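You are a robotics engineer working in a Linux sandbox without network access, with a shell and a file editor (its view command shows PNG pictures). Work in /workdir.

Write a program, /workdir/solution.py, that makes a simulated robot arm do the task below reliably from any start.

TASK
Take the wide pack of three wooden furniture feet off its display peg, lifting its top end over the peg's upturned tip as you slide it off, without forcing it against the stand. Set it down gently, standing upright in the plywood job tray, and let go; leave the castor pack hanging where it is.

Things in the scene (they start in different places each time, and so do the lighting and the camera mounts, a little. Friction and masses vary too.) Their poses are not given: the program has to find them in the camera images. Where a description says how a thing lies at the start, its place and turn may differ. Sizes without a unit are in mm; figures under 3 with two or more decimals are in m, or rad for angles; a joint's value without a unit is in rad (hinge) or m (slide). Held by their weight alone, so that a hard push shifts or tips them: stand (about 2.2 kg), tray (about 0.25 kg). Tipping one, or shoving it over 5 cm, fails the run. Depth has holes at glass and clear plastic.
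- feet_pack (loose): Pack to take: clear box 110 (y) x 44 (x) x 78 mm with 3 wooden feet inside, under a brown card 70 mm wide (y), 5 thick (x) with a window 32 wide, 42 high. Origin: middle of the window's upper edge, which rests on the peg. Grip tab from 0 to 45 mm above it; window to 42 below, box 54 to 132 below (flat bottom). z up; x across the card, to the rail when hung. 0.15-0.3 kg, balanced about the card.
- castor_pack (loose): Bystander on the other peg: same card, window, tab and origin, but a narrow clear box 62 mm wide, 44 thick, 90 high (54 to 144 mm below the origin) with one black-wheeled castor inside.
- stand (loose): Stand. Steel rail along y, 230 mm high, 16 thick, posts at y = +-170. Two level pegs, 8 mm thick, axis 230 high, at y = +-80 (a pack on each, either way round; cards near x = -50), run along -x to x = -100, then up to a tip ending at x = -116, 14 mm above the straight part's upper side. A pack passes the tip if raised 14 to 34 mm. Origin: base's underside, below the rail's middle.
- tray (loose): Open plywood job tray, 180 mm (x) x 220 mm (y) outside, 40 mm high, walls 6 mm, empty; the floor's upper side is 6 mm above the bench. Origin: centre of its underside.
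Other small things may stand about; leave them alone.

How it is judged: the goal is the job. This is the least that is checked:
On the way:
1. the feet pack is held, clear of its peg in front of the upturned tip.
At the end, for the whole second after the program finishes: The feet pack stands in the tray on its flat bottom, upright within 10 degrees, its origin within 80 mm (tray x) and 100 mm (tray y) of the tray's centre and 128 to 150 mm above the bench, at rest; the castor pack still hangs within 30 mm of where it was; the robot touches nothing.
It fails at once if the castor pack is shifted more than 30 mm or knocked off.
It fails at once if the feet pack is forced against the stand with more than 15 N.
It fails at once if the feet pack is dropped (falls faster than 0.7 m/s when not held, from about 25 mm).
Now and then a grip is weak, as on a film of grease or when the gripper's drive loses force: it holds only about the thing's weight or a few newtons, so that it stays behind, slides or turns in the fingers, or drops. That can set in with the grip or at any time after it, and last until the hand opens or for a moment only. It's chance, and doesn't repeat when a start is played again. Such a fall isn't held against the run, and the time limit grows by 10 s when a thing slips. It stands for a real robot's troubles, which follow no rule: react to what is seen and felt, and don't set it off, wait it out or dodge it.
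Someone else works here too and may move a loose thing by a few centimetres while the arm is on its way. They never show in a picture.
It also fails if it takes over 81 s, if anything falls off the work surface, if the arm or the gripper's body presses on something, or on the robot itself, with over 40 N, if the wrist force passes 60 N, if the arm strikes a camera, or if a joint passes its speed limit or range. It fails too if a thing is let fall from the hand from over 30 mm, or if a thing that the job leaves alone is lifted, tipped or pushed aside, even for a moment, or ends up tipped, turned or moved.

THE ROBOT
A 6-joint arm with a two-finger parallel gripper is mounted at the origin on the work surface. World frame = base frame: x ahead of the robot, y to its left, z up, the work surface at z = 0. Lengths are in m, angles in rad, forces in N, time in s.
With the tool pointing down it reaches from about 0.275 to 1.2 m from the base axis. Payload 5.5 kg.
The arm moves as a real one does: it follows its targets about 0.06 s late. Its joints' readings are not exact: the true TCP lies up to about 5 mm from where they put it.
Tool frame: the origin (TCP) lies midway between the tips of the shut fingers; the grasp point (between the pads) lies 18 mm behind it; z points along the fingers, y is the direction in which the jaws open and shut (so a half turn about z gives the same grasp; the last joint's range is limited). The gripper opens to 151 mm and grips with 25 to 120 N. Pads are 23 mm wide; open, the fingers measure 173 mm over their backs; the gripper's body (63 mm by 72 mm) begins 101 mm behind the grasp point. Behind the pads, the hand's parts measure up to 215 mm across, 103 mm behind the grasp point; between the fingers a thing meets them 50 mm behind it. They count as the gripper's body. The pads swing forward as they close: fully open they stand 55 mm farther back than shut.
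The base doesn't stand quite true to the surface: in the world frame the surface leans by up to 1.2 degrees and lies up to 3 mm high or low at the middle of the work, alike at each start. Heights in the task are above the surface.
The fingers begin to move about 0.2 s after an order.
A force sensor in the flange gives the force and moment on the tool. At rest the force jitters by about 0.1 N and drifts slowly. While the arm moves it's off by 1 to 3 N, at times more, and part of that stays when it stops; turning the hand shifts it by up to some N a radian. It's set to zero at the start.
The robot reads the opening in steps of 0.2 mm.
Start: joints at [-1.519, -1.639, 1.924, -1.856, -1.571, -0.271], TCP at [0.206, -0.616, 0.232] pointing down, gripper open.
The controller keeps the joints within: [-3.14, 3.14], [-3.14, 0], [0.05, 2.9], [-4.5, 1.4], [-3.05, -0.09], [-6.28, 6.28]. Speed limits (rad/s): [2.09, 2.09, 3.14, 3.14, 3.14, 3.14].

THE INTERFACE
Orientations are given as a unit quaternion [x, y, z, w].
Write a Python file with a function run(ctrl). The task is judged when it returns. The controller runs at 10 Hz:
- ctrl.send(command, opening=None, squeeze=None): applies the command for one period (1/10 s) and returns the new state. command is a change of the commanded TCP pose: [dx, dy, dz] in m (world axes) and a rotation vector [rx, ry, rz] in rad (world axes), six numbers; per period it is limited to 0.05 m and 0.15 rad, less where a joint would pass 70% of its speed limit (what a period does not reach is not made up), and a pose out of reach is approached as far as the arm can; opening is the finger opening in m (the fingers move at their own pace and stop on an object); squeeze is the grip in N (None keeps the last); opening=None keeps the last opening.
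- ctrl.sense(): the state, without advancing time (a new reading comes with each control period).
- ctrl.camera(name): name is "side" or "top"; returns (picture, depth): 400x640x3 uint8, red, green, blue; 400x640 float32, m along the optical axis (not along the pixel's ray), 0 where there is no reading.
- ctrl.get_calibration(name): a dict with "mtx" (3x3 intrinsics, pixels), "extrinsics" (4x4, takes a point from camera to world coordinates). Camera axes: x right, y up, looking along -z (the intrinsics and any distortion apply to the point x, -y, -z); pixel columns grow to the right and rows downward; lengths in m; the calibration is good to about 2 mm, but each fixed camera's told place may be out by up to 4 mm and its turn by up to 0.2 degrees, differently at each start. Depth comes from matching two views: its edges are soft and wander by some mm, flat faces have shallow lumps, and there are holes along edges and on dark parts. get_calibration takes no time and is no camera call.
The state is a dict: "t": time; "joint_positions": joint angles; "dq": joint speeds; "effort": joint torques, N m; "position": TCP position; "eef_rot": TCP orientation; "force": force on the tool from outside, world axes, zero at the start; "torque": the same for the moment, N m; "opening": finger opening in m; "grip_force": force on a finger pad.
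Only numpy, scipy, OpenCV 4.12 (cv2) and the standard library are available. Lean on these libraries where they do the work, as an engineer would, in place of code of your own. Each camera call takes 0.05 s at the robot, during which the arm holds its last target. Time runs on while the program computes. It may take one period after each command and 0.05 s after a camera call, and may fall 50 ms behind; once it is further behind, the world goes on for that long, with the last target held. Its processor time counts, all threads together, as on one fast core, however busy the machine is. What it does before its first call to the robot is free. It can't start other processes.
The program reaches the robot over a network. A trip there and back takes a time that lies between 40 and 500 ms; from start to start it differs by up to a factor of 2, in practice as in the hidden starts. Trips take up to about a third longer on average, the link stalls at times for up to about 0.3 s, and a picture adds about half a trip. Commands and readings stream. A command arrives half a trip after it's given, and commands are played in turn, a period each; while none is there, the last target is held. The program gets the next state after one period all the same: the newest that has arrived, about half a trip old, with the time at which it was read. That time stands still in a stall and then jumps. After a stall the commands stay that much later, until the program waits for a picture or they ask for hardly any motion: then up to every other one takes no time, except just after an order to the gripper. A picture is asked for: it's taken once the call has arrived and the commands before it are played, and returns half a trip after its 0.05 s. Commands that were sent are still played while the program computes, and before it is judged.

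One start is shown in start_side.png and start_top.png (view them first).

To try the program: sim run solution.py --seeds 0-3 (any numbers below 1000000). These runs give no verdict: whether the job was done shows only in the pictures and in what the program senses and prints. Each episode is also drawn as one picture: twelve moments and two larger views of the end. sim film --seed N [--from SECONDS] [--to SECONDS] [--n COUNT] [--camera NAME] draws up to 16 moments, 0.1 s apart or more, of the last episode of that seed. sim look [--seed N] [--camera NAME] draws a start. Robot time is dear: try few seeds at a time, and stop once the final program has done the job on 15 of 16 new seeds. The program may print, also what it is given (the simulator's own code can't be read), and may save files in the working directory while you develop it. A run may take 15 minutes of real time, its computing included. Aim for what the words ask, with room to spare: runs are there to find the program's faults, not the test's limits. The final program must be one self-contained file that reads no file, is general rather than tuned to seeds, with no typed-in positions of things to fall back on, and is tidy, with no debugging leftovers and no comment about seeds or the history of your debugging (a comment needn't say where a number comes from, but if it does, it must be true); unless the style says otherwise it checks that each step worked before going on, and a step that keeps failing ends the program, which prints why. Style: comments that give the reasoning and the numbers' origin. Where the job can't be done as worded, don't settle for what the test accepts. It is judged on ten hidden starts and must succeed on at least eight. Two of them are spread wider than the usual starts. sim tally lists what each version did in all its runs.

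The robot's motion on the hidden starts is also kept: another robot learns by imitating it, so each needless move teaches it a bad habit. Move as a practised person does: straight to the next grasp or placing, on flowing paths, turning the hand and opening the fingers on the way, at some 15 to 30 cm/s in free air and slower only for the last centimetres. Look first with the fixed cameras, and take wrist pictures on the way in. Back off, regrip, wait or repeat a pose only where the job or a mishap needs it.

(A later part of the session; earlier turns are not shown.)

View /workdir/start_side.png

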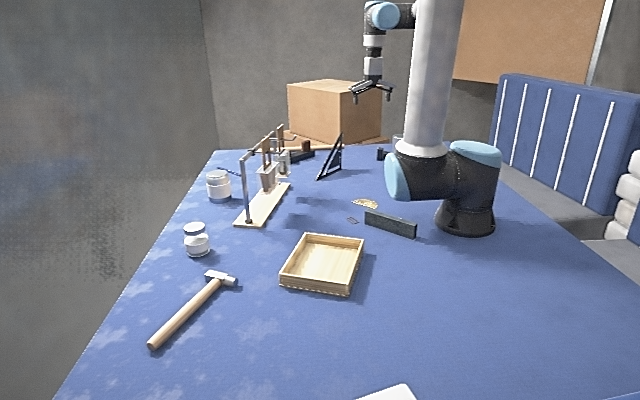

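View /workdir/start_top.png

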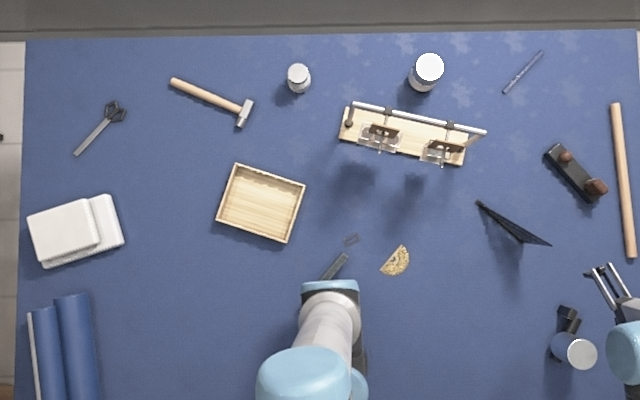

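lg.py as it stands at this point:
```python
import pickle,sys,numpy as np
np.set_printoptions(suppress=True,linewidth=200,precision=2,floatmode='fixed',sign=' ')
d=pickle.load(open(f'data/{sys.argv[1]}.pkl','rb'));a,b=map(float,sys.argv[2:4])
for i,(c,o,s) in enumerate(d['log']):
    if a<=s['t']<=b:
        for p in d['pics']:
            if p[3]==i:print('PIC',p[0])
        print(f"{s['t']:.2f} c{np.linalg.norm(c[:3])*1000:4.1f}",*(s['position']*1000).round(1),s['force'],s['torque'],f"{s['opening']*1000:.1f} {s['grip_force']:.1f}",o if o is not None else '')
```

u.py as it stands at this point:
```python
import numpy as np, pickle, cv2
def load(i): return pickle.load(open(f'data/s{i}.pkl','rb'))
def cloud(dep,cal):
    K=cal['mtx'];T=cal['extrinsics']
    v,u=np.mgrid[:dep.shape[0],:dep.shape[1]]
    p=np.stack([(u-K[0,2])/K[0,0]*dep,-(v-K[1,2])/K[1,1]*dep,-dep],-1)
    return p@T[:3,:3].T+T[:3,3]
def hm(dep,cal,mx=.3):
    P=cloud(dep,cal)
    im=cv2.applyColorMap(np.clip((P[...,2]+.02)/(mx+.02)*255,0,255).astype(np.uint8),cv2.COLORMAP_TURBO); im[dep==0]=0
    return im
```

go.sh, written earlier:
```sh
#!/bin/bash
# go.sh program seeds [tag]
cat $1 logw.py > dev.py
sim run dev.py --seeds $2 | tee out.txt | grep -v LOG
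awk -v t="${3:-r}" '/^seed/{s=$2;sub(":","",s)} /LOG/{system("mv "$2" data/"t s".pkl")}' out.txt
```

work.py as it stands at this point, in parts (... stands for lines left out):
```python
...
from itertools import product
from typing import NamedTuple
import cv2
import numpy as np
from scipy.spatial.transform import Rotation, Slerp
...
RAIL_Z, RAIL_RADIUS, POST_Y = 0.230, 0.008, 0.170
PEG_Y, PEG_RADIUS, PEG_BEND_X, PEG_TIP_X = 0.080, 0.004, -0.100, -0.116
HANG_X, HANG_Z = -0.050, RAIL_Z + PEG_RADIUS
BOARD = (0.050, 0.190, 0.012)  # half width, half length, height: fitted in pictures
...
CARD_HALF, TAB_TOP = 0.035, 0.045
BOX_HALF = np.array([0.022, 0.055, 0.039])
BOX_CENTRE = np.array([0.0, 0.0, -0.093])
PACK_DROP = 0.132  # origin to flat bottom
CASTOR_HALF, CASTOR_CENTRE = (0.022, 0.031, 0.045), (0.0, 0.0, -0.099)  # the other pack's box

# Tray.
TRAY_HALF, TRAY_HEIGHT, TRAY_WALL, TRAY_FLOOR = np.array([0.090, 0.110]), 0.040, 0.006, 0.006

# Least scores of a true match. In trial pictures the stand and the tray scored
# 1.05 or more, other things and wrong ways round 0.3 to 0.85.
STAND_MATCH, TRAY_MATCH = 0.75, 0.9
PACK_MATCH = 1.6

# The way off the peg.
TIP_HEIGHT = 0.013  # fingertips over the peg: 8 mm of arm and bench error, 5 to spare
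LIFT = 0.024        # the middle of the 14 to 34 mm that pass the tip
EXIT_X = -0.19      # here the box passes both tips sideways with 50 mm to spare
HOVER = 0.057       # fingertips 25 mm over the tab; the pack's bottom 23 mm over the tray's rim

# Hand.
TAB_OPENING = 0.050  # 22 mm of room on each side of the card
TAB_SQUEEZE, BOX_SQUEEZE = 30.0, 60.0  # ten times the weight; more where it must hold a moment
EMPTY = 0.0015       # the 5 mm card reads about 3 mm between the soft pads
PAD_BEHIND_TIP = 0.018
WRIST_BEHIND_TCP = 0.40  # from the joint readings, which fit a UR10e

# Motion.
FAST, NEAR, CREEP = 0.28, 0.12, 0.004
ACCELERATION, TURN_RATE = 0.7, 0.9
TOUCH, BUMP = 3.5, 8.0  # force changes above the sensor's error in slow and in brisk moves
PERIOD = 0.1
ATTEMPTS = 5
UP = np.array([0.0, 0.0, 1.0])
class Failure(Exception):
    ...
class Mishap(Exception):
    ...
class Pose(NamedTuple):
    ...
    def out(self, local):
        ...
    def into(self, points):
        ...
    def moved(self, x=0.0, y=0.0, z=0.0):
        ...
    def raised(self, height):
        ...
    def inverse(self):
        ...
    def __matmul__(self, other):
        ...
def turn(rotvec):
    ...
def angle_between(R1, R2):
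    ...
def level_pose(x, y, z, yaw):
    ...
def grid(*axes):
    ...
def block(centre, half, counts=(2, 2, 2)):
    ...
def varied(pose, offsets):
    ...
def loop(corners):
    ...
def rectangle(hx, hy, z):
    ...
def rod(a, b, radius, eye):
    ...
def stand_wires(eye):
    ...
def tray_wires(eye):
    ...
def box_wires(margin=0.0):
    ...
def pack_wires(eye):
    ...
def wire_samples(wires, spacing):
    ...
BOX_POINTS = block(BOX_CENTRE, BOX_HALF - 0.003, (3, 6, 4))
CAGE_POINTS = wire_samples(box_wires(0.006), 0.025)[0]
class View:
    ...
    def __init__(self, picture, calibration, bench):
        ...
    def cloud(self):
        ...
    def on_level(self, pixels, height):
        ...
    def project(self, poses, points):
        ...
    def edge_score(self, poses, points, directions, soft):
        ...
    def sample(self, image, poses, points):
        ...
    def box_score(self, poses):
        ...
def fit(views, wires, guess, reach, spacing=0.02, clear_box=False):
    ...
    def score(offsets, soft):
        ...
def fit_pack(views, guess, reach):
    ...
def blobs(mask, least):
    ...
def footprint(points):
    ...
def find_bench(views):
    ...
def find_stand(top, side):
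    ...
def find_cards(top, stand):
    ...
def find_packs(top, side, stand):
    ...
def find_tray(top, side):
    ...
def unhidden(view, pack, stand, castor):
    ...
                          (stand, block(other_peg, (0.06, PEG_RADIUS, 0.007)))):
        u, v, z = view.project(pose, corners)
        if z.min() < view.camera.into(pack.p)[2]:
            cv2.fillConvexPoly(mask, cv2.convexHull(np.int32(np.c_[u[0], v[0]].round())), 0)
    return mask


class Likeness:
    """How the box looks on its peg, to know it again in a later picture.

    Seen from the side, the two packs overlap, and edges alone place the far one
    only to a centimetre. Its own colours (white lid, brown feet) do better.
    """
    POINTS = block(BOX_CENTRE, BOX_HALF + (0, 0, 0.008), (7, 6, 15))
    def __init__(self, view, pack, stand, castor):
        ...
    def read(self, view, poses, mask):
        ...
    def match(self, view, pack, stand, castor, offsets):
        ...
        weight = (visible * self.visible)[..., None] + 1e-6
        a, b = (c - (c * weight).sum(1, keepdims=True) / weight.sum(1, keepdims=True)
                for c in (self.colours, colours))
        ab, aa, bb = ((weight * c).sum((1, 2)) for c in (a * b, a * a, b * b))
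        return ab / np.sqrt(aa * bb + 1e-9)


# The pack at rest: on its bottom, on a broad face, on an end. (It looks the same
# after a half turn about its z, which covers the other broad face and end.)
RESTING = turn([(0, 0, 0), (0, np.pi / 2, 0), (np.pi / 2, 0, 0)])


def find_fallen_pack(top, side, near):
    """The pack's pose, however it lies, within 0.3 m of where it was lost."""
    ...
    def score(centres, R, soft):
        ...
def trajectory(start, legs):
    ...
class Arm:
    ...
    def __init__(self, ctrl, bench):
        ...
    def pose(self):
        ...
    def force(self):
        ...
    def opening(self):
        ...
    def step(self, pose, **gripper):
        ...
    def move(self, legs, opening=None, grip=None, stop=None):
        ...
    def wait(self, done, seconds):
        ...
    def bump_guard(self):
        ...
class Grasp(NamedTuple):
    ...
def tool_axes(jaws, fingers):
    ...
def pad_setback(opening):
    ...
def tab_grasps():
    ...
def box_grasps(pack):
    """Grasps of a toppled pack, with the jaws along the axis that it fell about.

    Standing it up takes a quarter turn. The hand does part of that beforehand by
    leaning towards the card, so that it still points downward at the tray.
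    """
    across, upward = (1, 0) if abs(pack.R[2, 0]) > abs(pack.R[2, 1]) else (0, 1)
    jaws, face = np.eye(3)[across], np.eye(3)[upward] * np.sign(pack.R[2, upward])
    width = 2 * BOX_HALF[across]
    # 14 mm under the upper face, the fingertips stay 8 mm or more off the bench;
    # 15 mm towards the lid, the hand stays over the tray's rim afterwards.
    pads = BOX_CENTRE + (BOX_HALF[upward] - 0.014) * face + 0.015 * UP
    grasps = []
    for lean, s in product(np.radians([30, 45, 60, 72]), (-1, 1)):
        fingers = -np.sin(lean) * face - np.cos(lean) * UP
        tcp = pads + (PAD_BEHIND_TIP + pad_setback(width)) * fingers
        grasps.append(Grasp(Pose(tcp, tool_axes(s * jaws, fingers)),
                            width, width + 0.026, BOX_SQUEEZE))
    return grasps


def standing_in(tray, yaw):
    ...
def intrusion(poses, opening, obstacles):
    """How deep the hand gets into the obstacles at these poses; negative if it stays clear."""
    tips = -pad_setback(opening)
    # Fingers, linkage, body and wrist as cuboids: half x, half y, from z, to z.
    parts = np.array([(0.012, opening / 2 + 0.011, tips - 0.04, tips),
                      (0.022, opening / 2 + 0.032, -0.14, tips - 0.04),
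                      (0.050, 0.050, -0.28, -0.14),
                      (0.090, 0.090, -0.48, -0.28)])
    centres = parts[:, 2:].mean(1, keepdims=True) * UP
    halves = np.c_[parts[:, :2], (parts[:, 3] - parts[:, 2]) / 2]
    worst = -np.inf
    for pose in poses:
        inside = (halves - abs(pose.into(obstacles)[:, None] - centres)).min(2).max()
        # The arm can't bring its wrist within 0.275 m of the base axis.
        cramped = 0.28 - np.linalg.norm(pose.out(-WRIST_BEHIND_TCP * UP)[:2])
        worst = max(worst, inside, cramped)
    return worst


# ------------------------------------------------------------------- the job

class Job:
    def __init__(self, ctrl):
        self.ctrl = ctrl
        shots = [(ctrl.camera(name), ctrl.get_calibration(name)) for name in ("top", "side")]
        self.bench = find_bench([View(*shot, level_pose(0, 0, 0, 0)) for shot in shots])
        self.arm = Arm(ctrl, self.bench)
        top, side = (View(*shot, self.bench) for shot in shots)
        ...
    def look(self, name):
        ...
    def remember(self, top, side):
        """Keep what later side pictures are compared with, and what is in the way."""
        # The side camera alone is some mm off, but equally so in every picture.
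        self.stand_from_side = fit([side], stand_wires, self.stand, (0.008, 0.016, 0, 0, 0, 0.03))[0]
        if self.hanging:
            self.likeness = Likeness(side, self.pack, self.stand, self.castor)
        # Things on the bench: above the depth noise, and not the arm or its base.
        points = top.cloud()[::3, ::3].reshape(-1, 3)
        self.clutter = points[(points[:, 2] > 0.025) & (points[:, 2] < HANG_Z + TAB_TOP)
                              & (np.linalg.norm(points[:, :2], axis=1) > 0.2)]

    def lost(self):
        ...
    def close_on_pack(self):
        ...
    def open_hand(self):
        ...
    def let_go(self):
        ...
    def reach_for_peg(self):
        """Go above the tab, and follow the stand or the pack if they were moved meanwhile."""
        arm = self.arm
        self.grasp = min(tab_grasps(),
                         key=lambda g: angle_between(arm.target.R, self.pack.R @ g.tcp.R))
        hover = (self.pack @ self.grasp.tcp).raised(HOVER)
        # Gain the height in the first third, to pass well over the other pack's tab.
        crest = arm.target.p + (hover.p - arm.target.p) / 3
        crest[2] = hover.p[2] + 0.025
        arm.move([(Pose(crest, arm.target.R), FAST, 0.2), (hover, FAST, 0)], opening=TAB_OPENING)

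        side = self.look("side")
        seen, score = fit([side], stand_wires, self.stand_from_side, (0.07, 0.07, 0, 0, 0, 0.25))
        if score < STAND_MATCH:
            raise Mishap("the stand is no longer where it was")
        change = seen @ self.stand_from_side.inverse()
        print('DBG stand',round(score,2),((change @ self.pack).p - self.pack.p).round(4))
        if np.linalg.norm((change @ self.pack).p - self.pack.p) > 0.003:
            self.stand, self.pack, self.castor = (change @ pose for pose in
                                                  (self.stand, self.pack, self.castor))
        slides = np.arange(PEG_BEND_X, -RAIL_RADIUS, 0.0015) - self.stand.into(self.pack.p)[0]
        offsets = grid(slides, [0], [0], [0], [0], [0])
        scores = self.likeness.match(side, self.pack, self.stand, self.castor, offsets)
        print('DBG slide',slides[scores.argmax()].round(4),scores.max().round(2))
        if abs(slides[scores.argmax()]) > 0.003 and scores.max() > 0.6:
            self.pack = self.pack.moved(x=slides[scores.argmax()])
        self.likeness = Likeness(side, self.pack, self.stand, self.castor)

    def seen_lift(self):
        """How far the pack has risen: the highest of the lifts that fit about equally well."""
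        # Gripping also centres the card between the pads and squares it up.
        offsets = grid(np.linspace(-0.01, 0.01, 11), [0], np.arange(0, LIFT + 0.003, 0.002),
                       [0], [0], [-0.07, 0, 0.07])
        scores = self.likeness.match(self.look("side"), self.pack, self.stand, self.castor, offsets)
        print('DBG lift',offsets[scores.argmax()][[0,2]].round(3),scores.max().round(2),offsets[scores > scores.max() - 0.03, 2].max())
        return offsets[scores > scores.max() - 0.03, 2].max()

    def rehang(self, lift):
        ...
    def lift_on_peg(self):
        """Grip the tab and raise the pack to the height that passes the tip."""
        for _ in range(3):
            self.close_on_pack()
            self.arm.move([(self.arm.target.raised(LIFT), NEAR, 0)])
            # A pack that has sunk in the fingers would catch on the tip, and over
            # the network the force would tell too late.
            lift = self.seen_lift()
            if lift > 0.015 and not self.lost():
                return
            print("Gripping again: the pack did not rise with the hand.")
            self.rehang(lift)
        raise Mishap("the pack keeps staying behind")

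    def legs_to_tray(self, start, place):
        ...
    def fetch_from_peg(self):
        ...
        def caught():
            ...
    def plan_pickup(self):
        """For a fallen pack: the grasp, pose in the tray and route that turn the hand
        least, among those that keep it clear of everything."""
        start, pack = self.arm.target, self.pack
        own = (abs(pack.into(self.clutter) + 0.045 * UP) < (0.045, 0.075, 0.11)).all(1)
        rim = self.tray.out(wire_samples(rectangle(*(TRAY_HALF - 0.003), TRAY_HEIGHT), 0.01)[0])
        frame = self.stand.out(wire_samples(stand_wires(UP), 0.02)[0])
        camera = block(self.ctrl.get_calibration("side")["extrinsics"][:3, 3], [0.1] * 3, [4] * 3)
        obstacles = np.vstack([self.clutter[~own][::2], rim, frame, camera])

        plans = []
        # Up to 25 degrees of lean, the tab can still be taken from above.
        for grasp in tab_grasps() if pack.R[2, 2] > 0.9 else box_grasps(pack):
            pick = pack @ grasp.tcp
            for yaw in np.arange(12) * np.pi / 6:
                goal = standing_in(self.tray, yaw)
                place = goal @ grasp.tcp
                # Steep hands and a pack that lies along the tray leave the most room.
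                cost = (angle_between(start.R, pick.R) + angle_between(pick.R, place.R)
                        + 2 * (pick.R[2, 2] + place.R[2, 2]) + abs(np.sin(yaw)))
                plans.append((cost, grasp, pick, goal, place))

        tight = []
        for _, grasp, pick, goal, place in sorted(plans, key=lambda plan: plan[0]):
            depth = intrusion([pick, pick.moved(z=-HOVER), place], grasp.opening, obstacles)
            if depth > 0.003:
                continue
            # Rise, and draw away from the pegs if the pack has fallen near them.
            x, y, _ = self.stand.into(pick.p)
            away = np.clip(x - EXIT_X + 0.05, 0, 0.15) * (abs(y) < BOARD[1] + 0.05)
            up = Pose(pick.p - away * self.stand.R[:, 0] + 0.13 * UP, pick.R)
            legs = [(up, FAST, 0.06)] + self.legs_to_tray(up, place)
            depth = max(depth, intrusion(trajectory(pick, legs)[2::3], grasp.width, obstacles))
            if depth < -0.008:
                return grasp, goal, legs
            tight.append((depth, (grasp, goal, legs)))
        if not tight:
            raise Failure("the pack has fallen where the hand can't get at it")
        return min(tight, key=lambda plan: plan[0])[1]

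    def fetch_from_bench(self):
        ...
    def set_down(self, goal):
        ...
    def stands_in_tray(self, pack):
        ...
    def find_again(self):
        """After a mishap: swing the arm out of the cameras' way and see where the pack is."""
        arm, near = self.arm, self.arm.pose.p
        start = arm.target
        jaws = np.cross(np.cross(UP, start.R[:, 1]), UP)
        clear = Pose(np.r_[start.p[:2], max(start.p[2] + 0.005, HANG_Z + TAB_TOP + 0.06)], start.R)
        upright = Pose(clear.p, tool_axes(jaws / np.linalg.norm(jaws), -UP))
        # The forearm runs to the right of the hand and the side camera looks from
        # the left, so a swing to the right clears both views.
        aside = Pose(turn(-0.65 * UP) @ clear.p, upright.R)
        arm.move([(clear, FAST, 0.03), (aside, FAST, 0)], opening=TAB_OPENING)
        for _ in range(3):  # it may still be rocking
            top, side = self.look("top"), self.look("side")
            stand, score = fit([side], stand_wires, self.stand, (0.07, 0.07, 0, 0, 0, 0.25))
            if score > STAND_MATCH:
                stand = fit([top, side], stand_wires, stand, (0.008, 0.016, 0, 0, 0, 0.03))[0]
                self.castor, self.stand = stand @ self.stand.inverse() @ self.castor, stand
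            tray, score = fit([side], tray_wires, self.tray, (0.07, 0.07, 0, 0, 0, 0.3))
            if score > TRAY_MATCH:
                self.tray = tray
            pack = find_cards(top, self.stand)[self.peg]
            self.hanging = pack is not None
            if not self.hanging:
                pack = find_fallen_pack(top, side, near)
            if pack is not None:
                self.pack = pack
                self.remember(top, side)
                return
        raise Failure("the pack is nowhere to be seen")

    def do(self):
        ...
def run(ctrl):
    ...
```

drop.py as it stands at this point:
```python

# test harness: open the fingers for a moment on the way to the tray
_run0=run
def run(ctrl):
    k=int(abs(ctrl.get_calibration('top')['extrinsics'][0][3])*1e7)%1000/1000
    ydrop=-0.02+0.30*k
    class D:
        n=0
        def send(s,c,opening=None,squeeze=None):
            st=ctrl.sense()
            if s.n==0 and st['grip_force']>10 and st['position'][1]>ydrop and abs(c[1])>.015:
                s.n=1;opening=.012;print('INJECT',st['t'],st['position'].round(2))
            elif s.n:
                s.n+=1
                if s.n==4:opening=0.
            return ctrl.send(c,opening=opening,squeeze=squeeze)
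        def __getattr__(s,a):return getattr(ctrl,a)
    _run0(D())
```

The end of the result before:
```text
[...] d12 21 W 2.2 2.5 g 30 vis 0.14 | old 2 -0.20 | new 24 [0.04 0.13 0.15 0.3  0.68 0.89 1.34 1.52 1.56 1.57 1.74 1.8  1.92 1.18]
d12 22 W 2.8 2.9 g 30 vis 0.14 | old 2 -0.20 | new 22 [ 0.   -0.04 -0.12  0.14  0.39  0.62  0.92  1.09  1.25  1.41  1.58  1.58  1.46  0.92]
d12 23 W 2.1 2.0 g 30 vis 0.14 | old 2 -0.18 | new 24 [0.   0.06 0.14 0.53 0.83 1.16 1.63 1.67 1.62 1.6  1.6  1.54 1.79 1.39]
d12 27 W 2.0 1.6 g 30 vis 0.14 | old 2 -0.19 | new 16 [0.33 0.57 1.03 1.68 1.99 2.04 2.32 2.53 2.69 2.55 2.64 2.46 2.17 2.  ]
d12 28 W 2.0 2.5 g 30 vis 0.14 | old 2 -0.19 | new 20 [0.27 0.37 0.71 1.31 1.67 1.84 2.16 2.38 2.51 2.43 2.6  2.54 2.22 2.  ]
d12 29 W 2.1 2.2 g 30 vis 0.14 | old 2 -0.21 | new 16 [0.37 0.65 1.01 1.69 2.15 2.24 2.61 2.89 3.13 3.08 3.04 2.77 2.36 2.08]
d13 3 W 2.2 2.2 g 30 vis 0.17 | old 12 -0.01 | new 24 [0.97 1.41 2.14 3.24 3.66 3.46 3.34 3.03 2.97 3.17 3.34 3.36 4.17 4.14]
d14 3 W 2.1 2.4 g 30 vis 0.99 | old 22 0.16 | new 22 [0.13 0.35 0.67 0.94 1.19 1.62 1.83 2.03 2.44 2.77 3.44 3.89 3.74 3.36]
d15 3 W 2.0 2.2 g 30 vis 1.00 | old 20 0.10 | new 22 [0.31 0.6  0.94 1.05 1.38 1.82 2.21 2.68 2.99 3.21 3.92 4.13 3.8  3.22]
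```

```bash
cd /workdir; python3 - <<'E'
s=open('work.py').read()
def rep(a,b):
    global s
    assert s.count(a)==1,a
    s=s.replace(a,b)
def span(a,b,n):
    global s
    i=s.index(a);j=s.index(b,i);s=s[:i]+n+s[j:]
span('class Likeness','# The pack at rest','''def tones(view):
    """Brightness and warmth: they tell the white lid from the brown feet."""
    image = cv2.GaussianBlur(np.sqrt(view.rgb.astype(np.float32)), (0, 0), 0.6)
    return cv2.transform(image, np.array([[1, 1, 1], [3, 0, -3.0]]))


class Likeness:
    """How the box looks on its peg, to know it again in a later picture.

    Seen from the side, the two packs overlap, and edges alone place the far one
    only to a centimetre. Its own colours do better.
    """
    WHOLE = block(BOX_CENTRE, BOX_HALF + (0, 0, 0.008), (7, 6, 15))
    # The lid and the feet; through the rest of the box one sees the background.
    SOLID = np.vstack([block(BOX_CENTRE + BOX_HALF * UP, (0.020, 0.053, 0), (9, 16, 1)),
                       block(BOX_CENTRE, (0.011, 0.045, 0.036), (5, 4, 12))])

    def __init__(self, view, pack, stand, castor):
        self.pack, self.image = pack, tones(view)
        self.mask = unhidden(view, pack, stand, castor)

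    def correlation(self, view, mask, poses):
        """How like the box the view looks at each pose; at best 1."""
        def then_and_now(old, new):
            return view.sample(old, self.pack, self.WHOLE), view.sample(new, poses, self.WHOLE)

        weight = np.multiply(*then_and_now(self.mask, mask))[..., None] + 1e-6
        a, b = (c - (c * weight).sum(1, keepdims=True) / weight.sum(1, keepdims=True)
                for c in then_and_now(self.image, tones(view)))
        ab, aa, bb = ((weight * c).sum((1, 2)) for c in (a * b, a * a, b * b))
        return ab / np.sqrt(aa * bb + 1e-9)

    def change_explained(self, view, poses):
        """How much of the picture's change a move of the pack to each pose accounts for.

        Where the pack left and where it arrived, the picture should differ from
        before, while the pack itself should look the same. Unlike a correlation,
        this is not drawn towards "no move" by whatever stood still around it.
        """
        def differ(a, b):
            return np.minimum(np.linalg.norm(a - b, axis=-1), 6)  # capped against glints

        (old_from, old_to), (new_from, new_to), visible = (
            [view.sample(image, at, self.SOLID) for at in (self.pack, poses)]
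            for image in (self.image, tones(view), self.mask))
        gain = differ(old_from, new_from) + differ(old_to, new_to) - 2 * differ(old_from, new_to)
        return np.average(gain, axis=1, weights=np.multiply(*visible) + 1e-6)


''')
rep('''        scores = self.likeness.match(side, self.pack, self.stand, self.castor, offsets)
''','''        scores = self.likeness.correlation(side, unhidden(side, self.pack, self.stand, self.castor),
                                           varied(self.pack, offsets))
''')
rep('''self.likeness.match(self.look("side"), self.pack, self.stand, self.castor, offsets)''','''self.likeness.change_explained(self.look("side"), varied(self.pack, offsets))''')
s=s.replace("scores.max() - 0.03, 2]","scores.max() - 0.35, 2]")
rep("return offsets[scores > scores.max() - 0.35, 2].max()","return offsets[scores > scores.max() - 0.35, 2].max()  # in a clear view, 0.35 is about 3 mm")
span('''        for _ in range(3):
            self.close_on_pack()''','''            print("Gripping''','''        for retries in range(3):
            unladen = self.arm.force[2]
            self.close_on_pack()
            self.arm.move([(self.arm.target.raised(LIFT), NEAR, 0)])
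            # A pack that has sunk in the fingers would catch on the tip, and over
            # the network the force would tell too late. The weight (1.5 N or more)
            # is a poor witness, but it outvotes a camera that objects to a fresh grip too.
            lift = self.seen_lift()
            weight_felt = unladen - self.arm.force[2] > 1.0
            if not self.lost() and (lift > 0.015 or (retries and weight_felt)):
                return
''')
span('''        inside = (halves''','''    return worst''','''        inside = (halves - abs(pose.into(obstacles)[:, None] - centres)).min(2).max()
        # The arm can't bring its wrist within 0.275 m of the base axis.
        wrist = pose.out(-WRIST_BEHIND_TCP * UP)
        radius = np.linalg.norm(wrist[:2])
        if radius < 0.275:
            return np.inf
        # Nor can it point the fingers along the elbow's axis, where the wrist locks.
        heading = np.arctan2(wrist[1], wrist[0]) - np.arcsin(WRIST_OFFSET / radius)
        link = np.cross(pose.R[:, 2], (-np.sin(heading), np.cos(heading), 0))
        if np.linalg.norm(link) < 0.4:
            return np.inf
        # The joint before the wrist, as a ball of 90 mm radius, must clear the bench too.
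        joint = wrist - WRIST_LINK * link / np.linalg.norm(link)
        room = min(joint[2], np.linalg.norm(obstacles - joint, axis=1).min())
        worst = max(worst, inside, 0.09 - room)
''')
rep("WRIST_BEHIND_TCP = 0.40  # from the joint readings, which fit a UR10e","# The wrist, with the link lengths of a UR10e, which the joint readings fit.\nWRIST_BEHIND_TCP, WRIST_LINK, WRIST_OFFSET = 0.40, 0.12, 0.174")
rep("[30, 45, 60, 72]","[30, 45, 60, 72, 82]")
rep("turn(-0.65 * UP)","turn(-0.9 * UP)")
rep("PACK_MATCH = 1.6\n","PACK_MATCH = 1.75  # likewise: the pack 2.1 or more, other holes in the depth up to 1.65\n")
span("        # Things on the bench: above","    def lost",'''        # Things on the bench: above the depth noise, and not the pack, the robot's
        # base, or the arm with its fringe of false readings.
        cloud = top.cloud()
        arm = cv2.dilate(np.uint8(cloud[..., 2] > HANG_Z + TAB_TOP + 0.03), np.ones((21, 21)))
        points = cloud[::3, ::3][arm[::3, ::3] == 0]
        own = (abs(self.pack.into(points) + 0.045 * UP) < (0.045, 0.075, 0.11)).all(1)
        self.clutter = points[(points[:, 2] > 0.025) & ~own
                              & (np.linalg.norm(points[:, :2], axis=1) > 0.2)]

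''')
rep("        own = (abs(pack.into(self.clutter) + 0.045 * UP) < (0.045, 0.075, 0.11)).all(1)\n","")
rep("self.clutter[~own][::2]","self.clutter[::2]")
rep('''            pack = find_cards(top, self.stand)[self.peg]
            self.hanging = pack is not None
''','''            pack, score = find_cards(top, self.stand)[self.peg], 0.0
            if pack is not None:
                pack, score = fit_pack([top, side], pack, (0.008, 0, 0, 0, 0, 0))
            self.hanging = score > PACK_MATCH
''')
rep('''        upright = Pose(clear.p, tool_axes(jaws / np.linalg.norm(jaws), -UP))
''','')
rep("upright.R)","tool_axes(jaws / np.linalg.norm(jaws), -UP))")
open('work.py','w').write(s)
E
sed -i "s/ydrop=-0.02+0.30\*k/ydrop=-0.02+0.30*k if k<.6 else -.25+.3*(k-.6)/" drop.py
cat work.py drop.py > wd.py; ./go.sh wd.py 12,13,14,16,17 d | cut -c1-400
```

```text
seed 12: ran (25.96 s, 0.42 s of it while the program computed)
  peaks (forces smoothed over 0.04 s; joint_speed as a share of its limit): {'wrist_N': 41.87, 'joint_speed': 0.35}
  printed:
    DBG packs [(array([-0.049, -0.08 ]), np.float64(2.18)), (array([-0.058,  0.08 ]), np.float64(1.71))]
    DBG stand 1.24 [ 0.0007  0.0005 -0.    ]
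    DBG slide 0.0003 0.99
    DBG lift [0.004 0.02 ] 4.96 0.022
    INJECT 8.6167 [0.43 0.13 0.27]
    DBG tray 1.35 [-0.0014 -0.0057  0.    ]
    DBG sunk 0.0355 1.02
    DBG touch 0.057 0.0536
    Looking again: the pack slipped out of the fingers.
    DBG fallen [(array([0.405, 0.281, 0.141]), array([-0.22, -0.2 ,  0.95]), np.float64(2.14)), (array([0.337, 0.3  , 0.1  ]), array([-0.85, -0.02,  0.53]), np.float64(2.5)), (array([0.326, 0.299, 0.058]), array([0.57, 0.82, 0.01]), np.float64(2.05))]
    DBG plan [0.403 0.297 0.082] [ 0.22  0.01 -0.97] [-0.71  0.02 -0.71]
    DBG tray 1.39 [-0.0002  0.      0.    ]
    DBG sunk 0.0038 2.23
    DBG touch 0.0112 0.0088
    DBG final 2.42 [-0.004  0.007  0.138]
    Done: the feet pack stands in the tray.
seed 13: ran (21.97 s, 0.71 s of it while the program computed)
  peaks (forces smoothed over 0.04 s; joint_speed as a share of its limit): {'wrist_N': 9.83, 'joint_speed': 0.34}; upsets: ['tray was moved 32 mm at 16.7 s']
  printed:
    DBG packs [(array([-0.05, -0.08]), np.float64(1.93)), (array([-0.06,  0.08]), np.float64(1.47))]
    DBG stand 1.2 [-0.     -0.0002 -0.    ]
    DBG slide -0.0005 0.99
    DBG lift [0.004 0.024] 4.21 0.026000000000000002
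    INJECT 7.1167 [ 0.49 -0.22  0.27]
    Looking again: the pack slipped out of the fingers.
    DBG fallen [(array([ 0.701, -0.167,  0.154]), array([0.22, 0.55, 0.8 ]), np.float64(1.65)), (array([ 0.745, -0.067,  0.015]), array([-0.29,  0.64, -0.71]), np.float64(1.65)), (array([ 0.704, -0.178,  0.139]), array([0.22, 0.72, 0.66]), np.float64(1.66)), (array([ 0.645, -0.201,  0.131]), array([0.07, 0.85, 0.52]), np.float64(1.64)), (array([ 0.644, -0.017,  0.058]), array([-0.15,  0.96, -0.22]
    DBG plan [ 0.482 -0.074  0.207] [ 0.01 -0.05 -1.  ] [ 0.  0. -1.]
    DBG tray 1.19 [-0.0173 -0.0278  0.    ]
    DBG sunk -0.0018 2.45
    DBG touch 0.0079 0.0068
    DBG final 2.31 [0.004 0.016 0.138]
    Done: the feet pack stands in the tray.
seed 14: ran (14.1 s, 0.78 s of it while the program computed)
  peaks (forces smoothed over 0.04 s; joint_speed as a share of its limit): {'wrist_N': 4.09, 'joint_speed': 0.43}
  printed:
    DBG packs [(array([-0.057, -0.08 ]), np.float64(1.69)), (array([-0.054,  0.08 ]), np.float64(2.5))]
    DBG stand 1.26 [-0.0001  0.0002  0.    ]
    DBG slide 0.0 1.0
    DBG lift [0.004 0.022] 3.85 0.024
    INJECT 7.95 [0.39 0.03 0.27]
    Looking again: the pack slipped out of the fingers.
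    DBG fallen [(array([0.574, 0.087, 0.155]), array([-0.03,  0.28,  0.96]), np.float64(1.59)), (array([ 0.597, -0.069,  0.09 ]), array([-0.36,  0.92,  0.15]), np.float64(1.29)), (array([ 0.575, -0.003,  0.106]), array([0.06, 0.95, 0.31]), np.float64(1.52)), (array([0.572, 0.108, 0.157]), array([-0.04,  0.42,  0.91]), np.float64(1.6)), (array([0.581, 0.002, 0.045]), array([-0.99, -0.02,  0.11]), n
    Stopped: the pack has fallen where the hand can't get at it.
seed 16: ran (24.21 s, 0.64 s of it while the program computed)
  peaks (forces smoothed over 0.04 s; joint_speed as a share of its limit): {'wrist_N': 9.75, 'joint_speed': 0.31}; upsets: ['tray was moved 20 mm at 17.6 s']
  printed:
    DBG packs [(array([-0.06, -0.08]), np.float64(2.17)), (array([-0.057,  0.08 ]), np.float64(1.65))]
    DBG stand 1.31 [-0.0003 -0.0007  0.    ]
    DBG slide 0.0002 0.99
    DBG lift [0.    0.022] 3.53 0.024
    INJECT 7.0917 [ 0.49 -0.2   0.27]
    Looking again: the pack slipped out of the fingers.
    DBG fallen [(array([ 0.71 , -0.166,  0.155]), array([-0.25,  0.26,  0.93]), np.float64(1.61)), (array([0.662, 0.001, 0.035]), array([-0.85,  0.41, -0.33]), np.float64(1.34)), (array([ 0.749, -0.096,  0.023]), array([-0.24,  0.74, -0.63]), np.float64(1.62)), (array([ 0.639, -0.055,  0.156]), array([ 0.05, -0.41,  0.91]), np.float64(1.57)), (array([ 0.627, -0.014,  0.113]), array([-0.15,  0.92, 
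    DBG plan [ 0.485 -0.043  0.212] [ 0.06 -0.04 -1.  ] [ 0.  0. -1.]
    DBG tray 1.45 [ 0.0194 -0.0039  0.    ]
    DBG sunk 0.0113 2.63
    DBG touch 0.0017 0.0006
    DBG final 2.46 [0.    0.005 0.138]
    Done: the feet pack stands in the tray.
seed 17: stopped at 15.98 s: the force at the wrist passed 60 N (15.98 s, 0.72 s of it while the program computed)
  peaks (forces smoothed over 0.04 s; joint_speed as a share of its limit): {'wrist_N': 94.83, 'joint_speed': 0.31}
  printed:
    DBG packs [(array([-0.053, -0.08 ]), np.float64(1.66)), (array([-0.062,  0.08 ]), np.float64(2.23))]
    DBG stand 1.14 [-0.     -0.0003  0.    ]
    DBG slide -0.0005 0.99
    DBG lift [0.   0.02] 3.21 0.026000000000000002
    INJECT 7.95 [ 0.47 -0.02  0.27]
    Looking again: the pack slipped out of the fingers.
    DBG fallen [(array([ 0.635, -0.006,  0.139]), array([-0.04,  0.59,  0.81]), np.float64(1.59)), (array([0.596, 0.016, 0.027]), array([-0.91, -0.25, -0.34]), np.float64(1.16)), (array([ 0.634, -0.118,  0.035]), array([ 0.2 ,  0.89, -0.41]), np.float64(1.74)), (array([0.52 , 0.051, 0.121]), array([-0.55, -0.  ,  0.83]), np.float64(2.06)), (array([0.563, 0.051, 0.024]), array([-1.  ,  0.07, -0.03]
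    DBG plan [0.491 0.052 0.049] [-0.33  0.08 -0.94] [ 0.06 -0.95 -0.31]
seed 12 drawn, picture: /workdir/pics/film_27_12.png
seed 13 drawn, picture: /workdir/pics/film_27_13.png
seed 14 drawn, picture: /workdir/pics/film_27_14.png
seed 16 drawn, picture: /workdir/pics/film_27_16.png
seed 17 drawn, picture: /workdir/pics/film_27_17.png
5 run
```

```bash
cd /workdir; python3 lg.py d17 14.8 17; cat > t8.py <<'E'
import pickle,sys,work
from work import *
from u import hm
np.set_printoptions(suppress=True,precision=3,linewidth=220)
work.print=lambda *a:None
rows=[]
for f in sys.argv[1:]:
    d=pickle.load(open(f'data/{f}.pkl','rb'));cal=d['cal'];P=d['pics']
    bench=find_bench([View(p[1],cal[p[0]],level_pose(0,0,0,0)) for p in P[:2]])
    k=[i for i,p in enumerate(P) if p[0]=='top'][1]
    top,side=[View(p[1],cal[p[0]],bench) for p in P[k:k+2]]
    near=[s['position'] for c,o,s in d['log'] if s['opening']<.0015][0]
    p=find_fallen_pack(top,side,near);c=p.out(BOX_CENTRE);print(f,c,p.R[2],'low',c[2]-abs(p.R[2])@BOX_HALF)
    row=[]
    for v,n in((top,'top'),(side,'side')):
      for img in (v.rgb[...,::-1],hm(v.depth,cal[n])):
        u,w,_=v.project(p,np.array(pack_wires(UP)).reshape(-1,3));e=np.c_[u[0],w[0]];o=e.mean(0).astype(int)-50
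        im=cv2.resize(img[o[1]:o[1]+100,o[0]:o[0]+100],None,fx=3.5,fy=3.5,interpolation=cv2.INTER_CUBIC)
        cv2.polylines(im,list(np.int32(((e.reshape(-1,2,2)-o+.5)*3.5-.5)*16)),False,(0,0,255),1,cv2.LINE_AA,4);row.append(im)
    rows.append(np.vstack(row))
cv2.imwrite('a.png',np.hstack(rows))
E
python3 t8.py d12 d13 d14 d16 d17
```

View /workdir/a.png

View /workdir/pics/film_27_17.png

```text
d12 [0.416 0.298 0.051] [-0.846 -0.025  0.532] low 0.00992959283896161
d13 [ 0.483 -0.082  0.045] [-0.012  0.05   0.999] low 0.002585995185859148
d14 [0.32  0.154 0.026] [-0.997 -0.07   0.014] low -0.0007535959290331067
d16 [ 0.494 -0.049  0.05 ] [ 0.063 -0.031  0.998] low 0.007798802931072477
Traceback (most recent call last):
  File "/workdir/lg.py", line 3, in <module>
    d=pickle.load(open(f'data/{sys.argv[1]}.pkl','rb'));a,b=map(float,sys.argv[2:4])
                  ~~~~^^^^^^^^^^^^^^^^^^^^^^^^^^^^^^^^
FileNotFoundError: [Errno 2] No such file or directory: 'data/d17.pkl'
Traceback (most recent call last):
  File "/workdir/t8.py", line 8, in <module>
    d=pickle.load(open(f'data/{f}.pkl','rb'));cal=d['cal'];P=d['pics']
                  ~~~~^^^^^^^^^^^^^^^^^^^^^^
FileNotFoundError: [Errno 2] No such file or directory: 'data/d17.pkl'
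```

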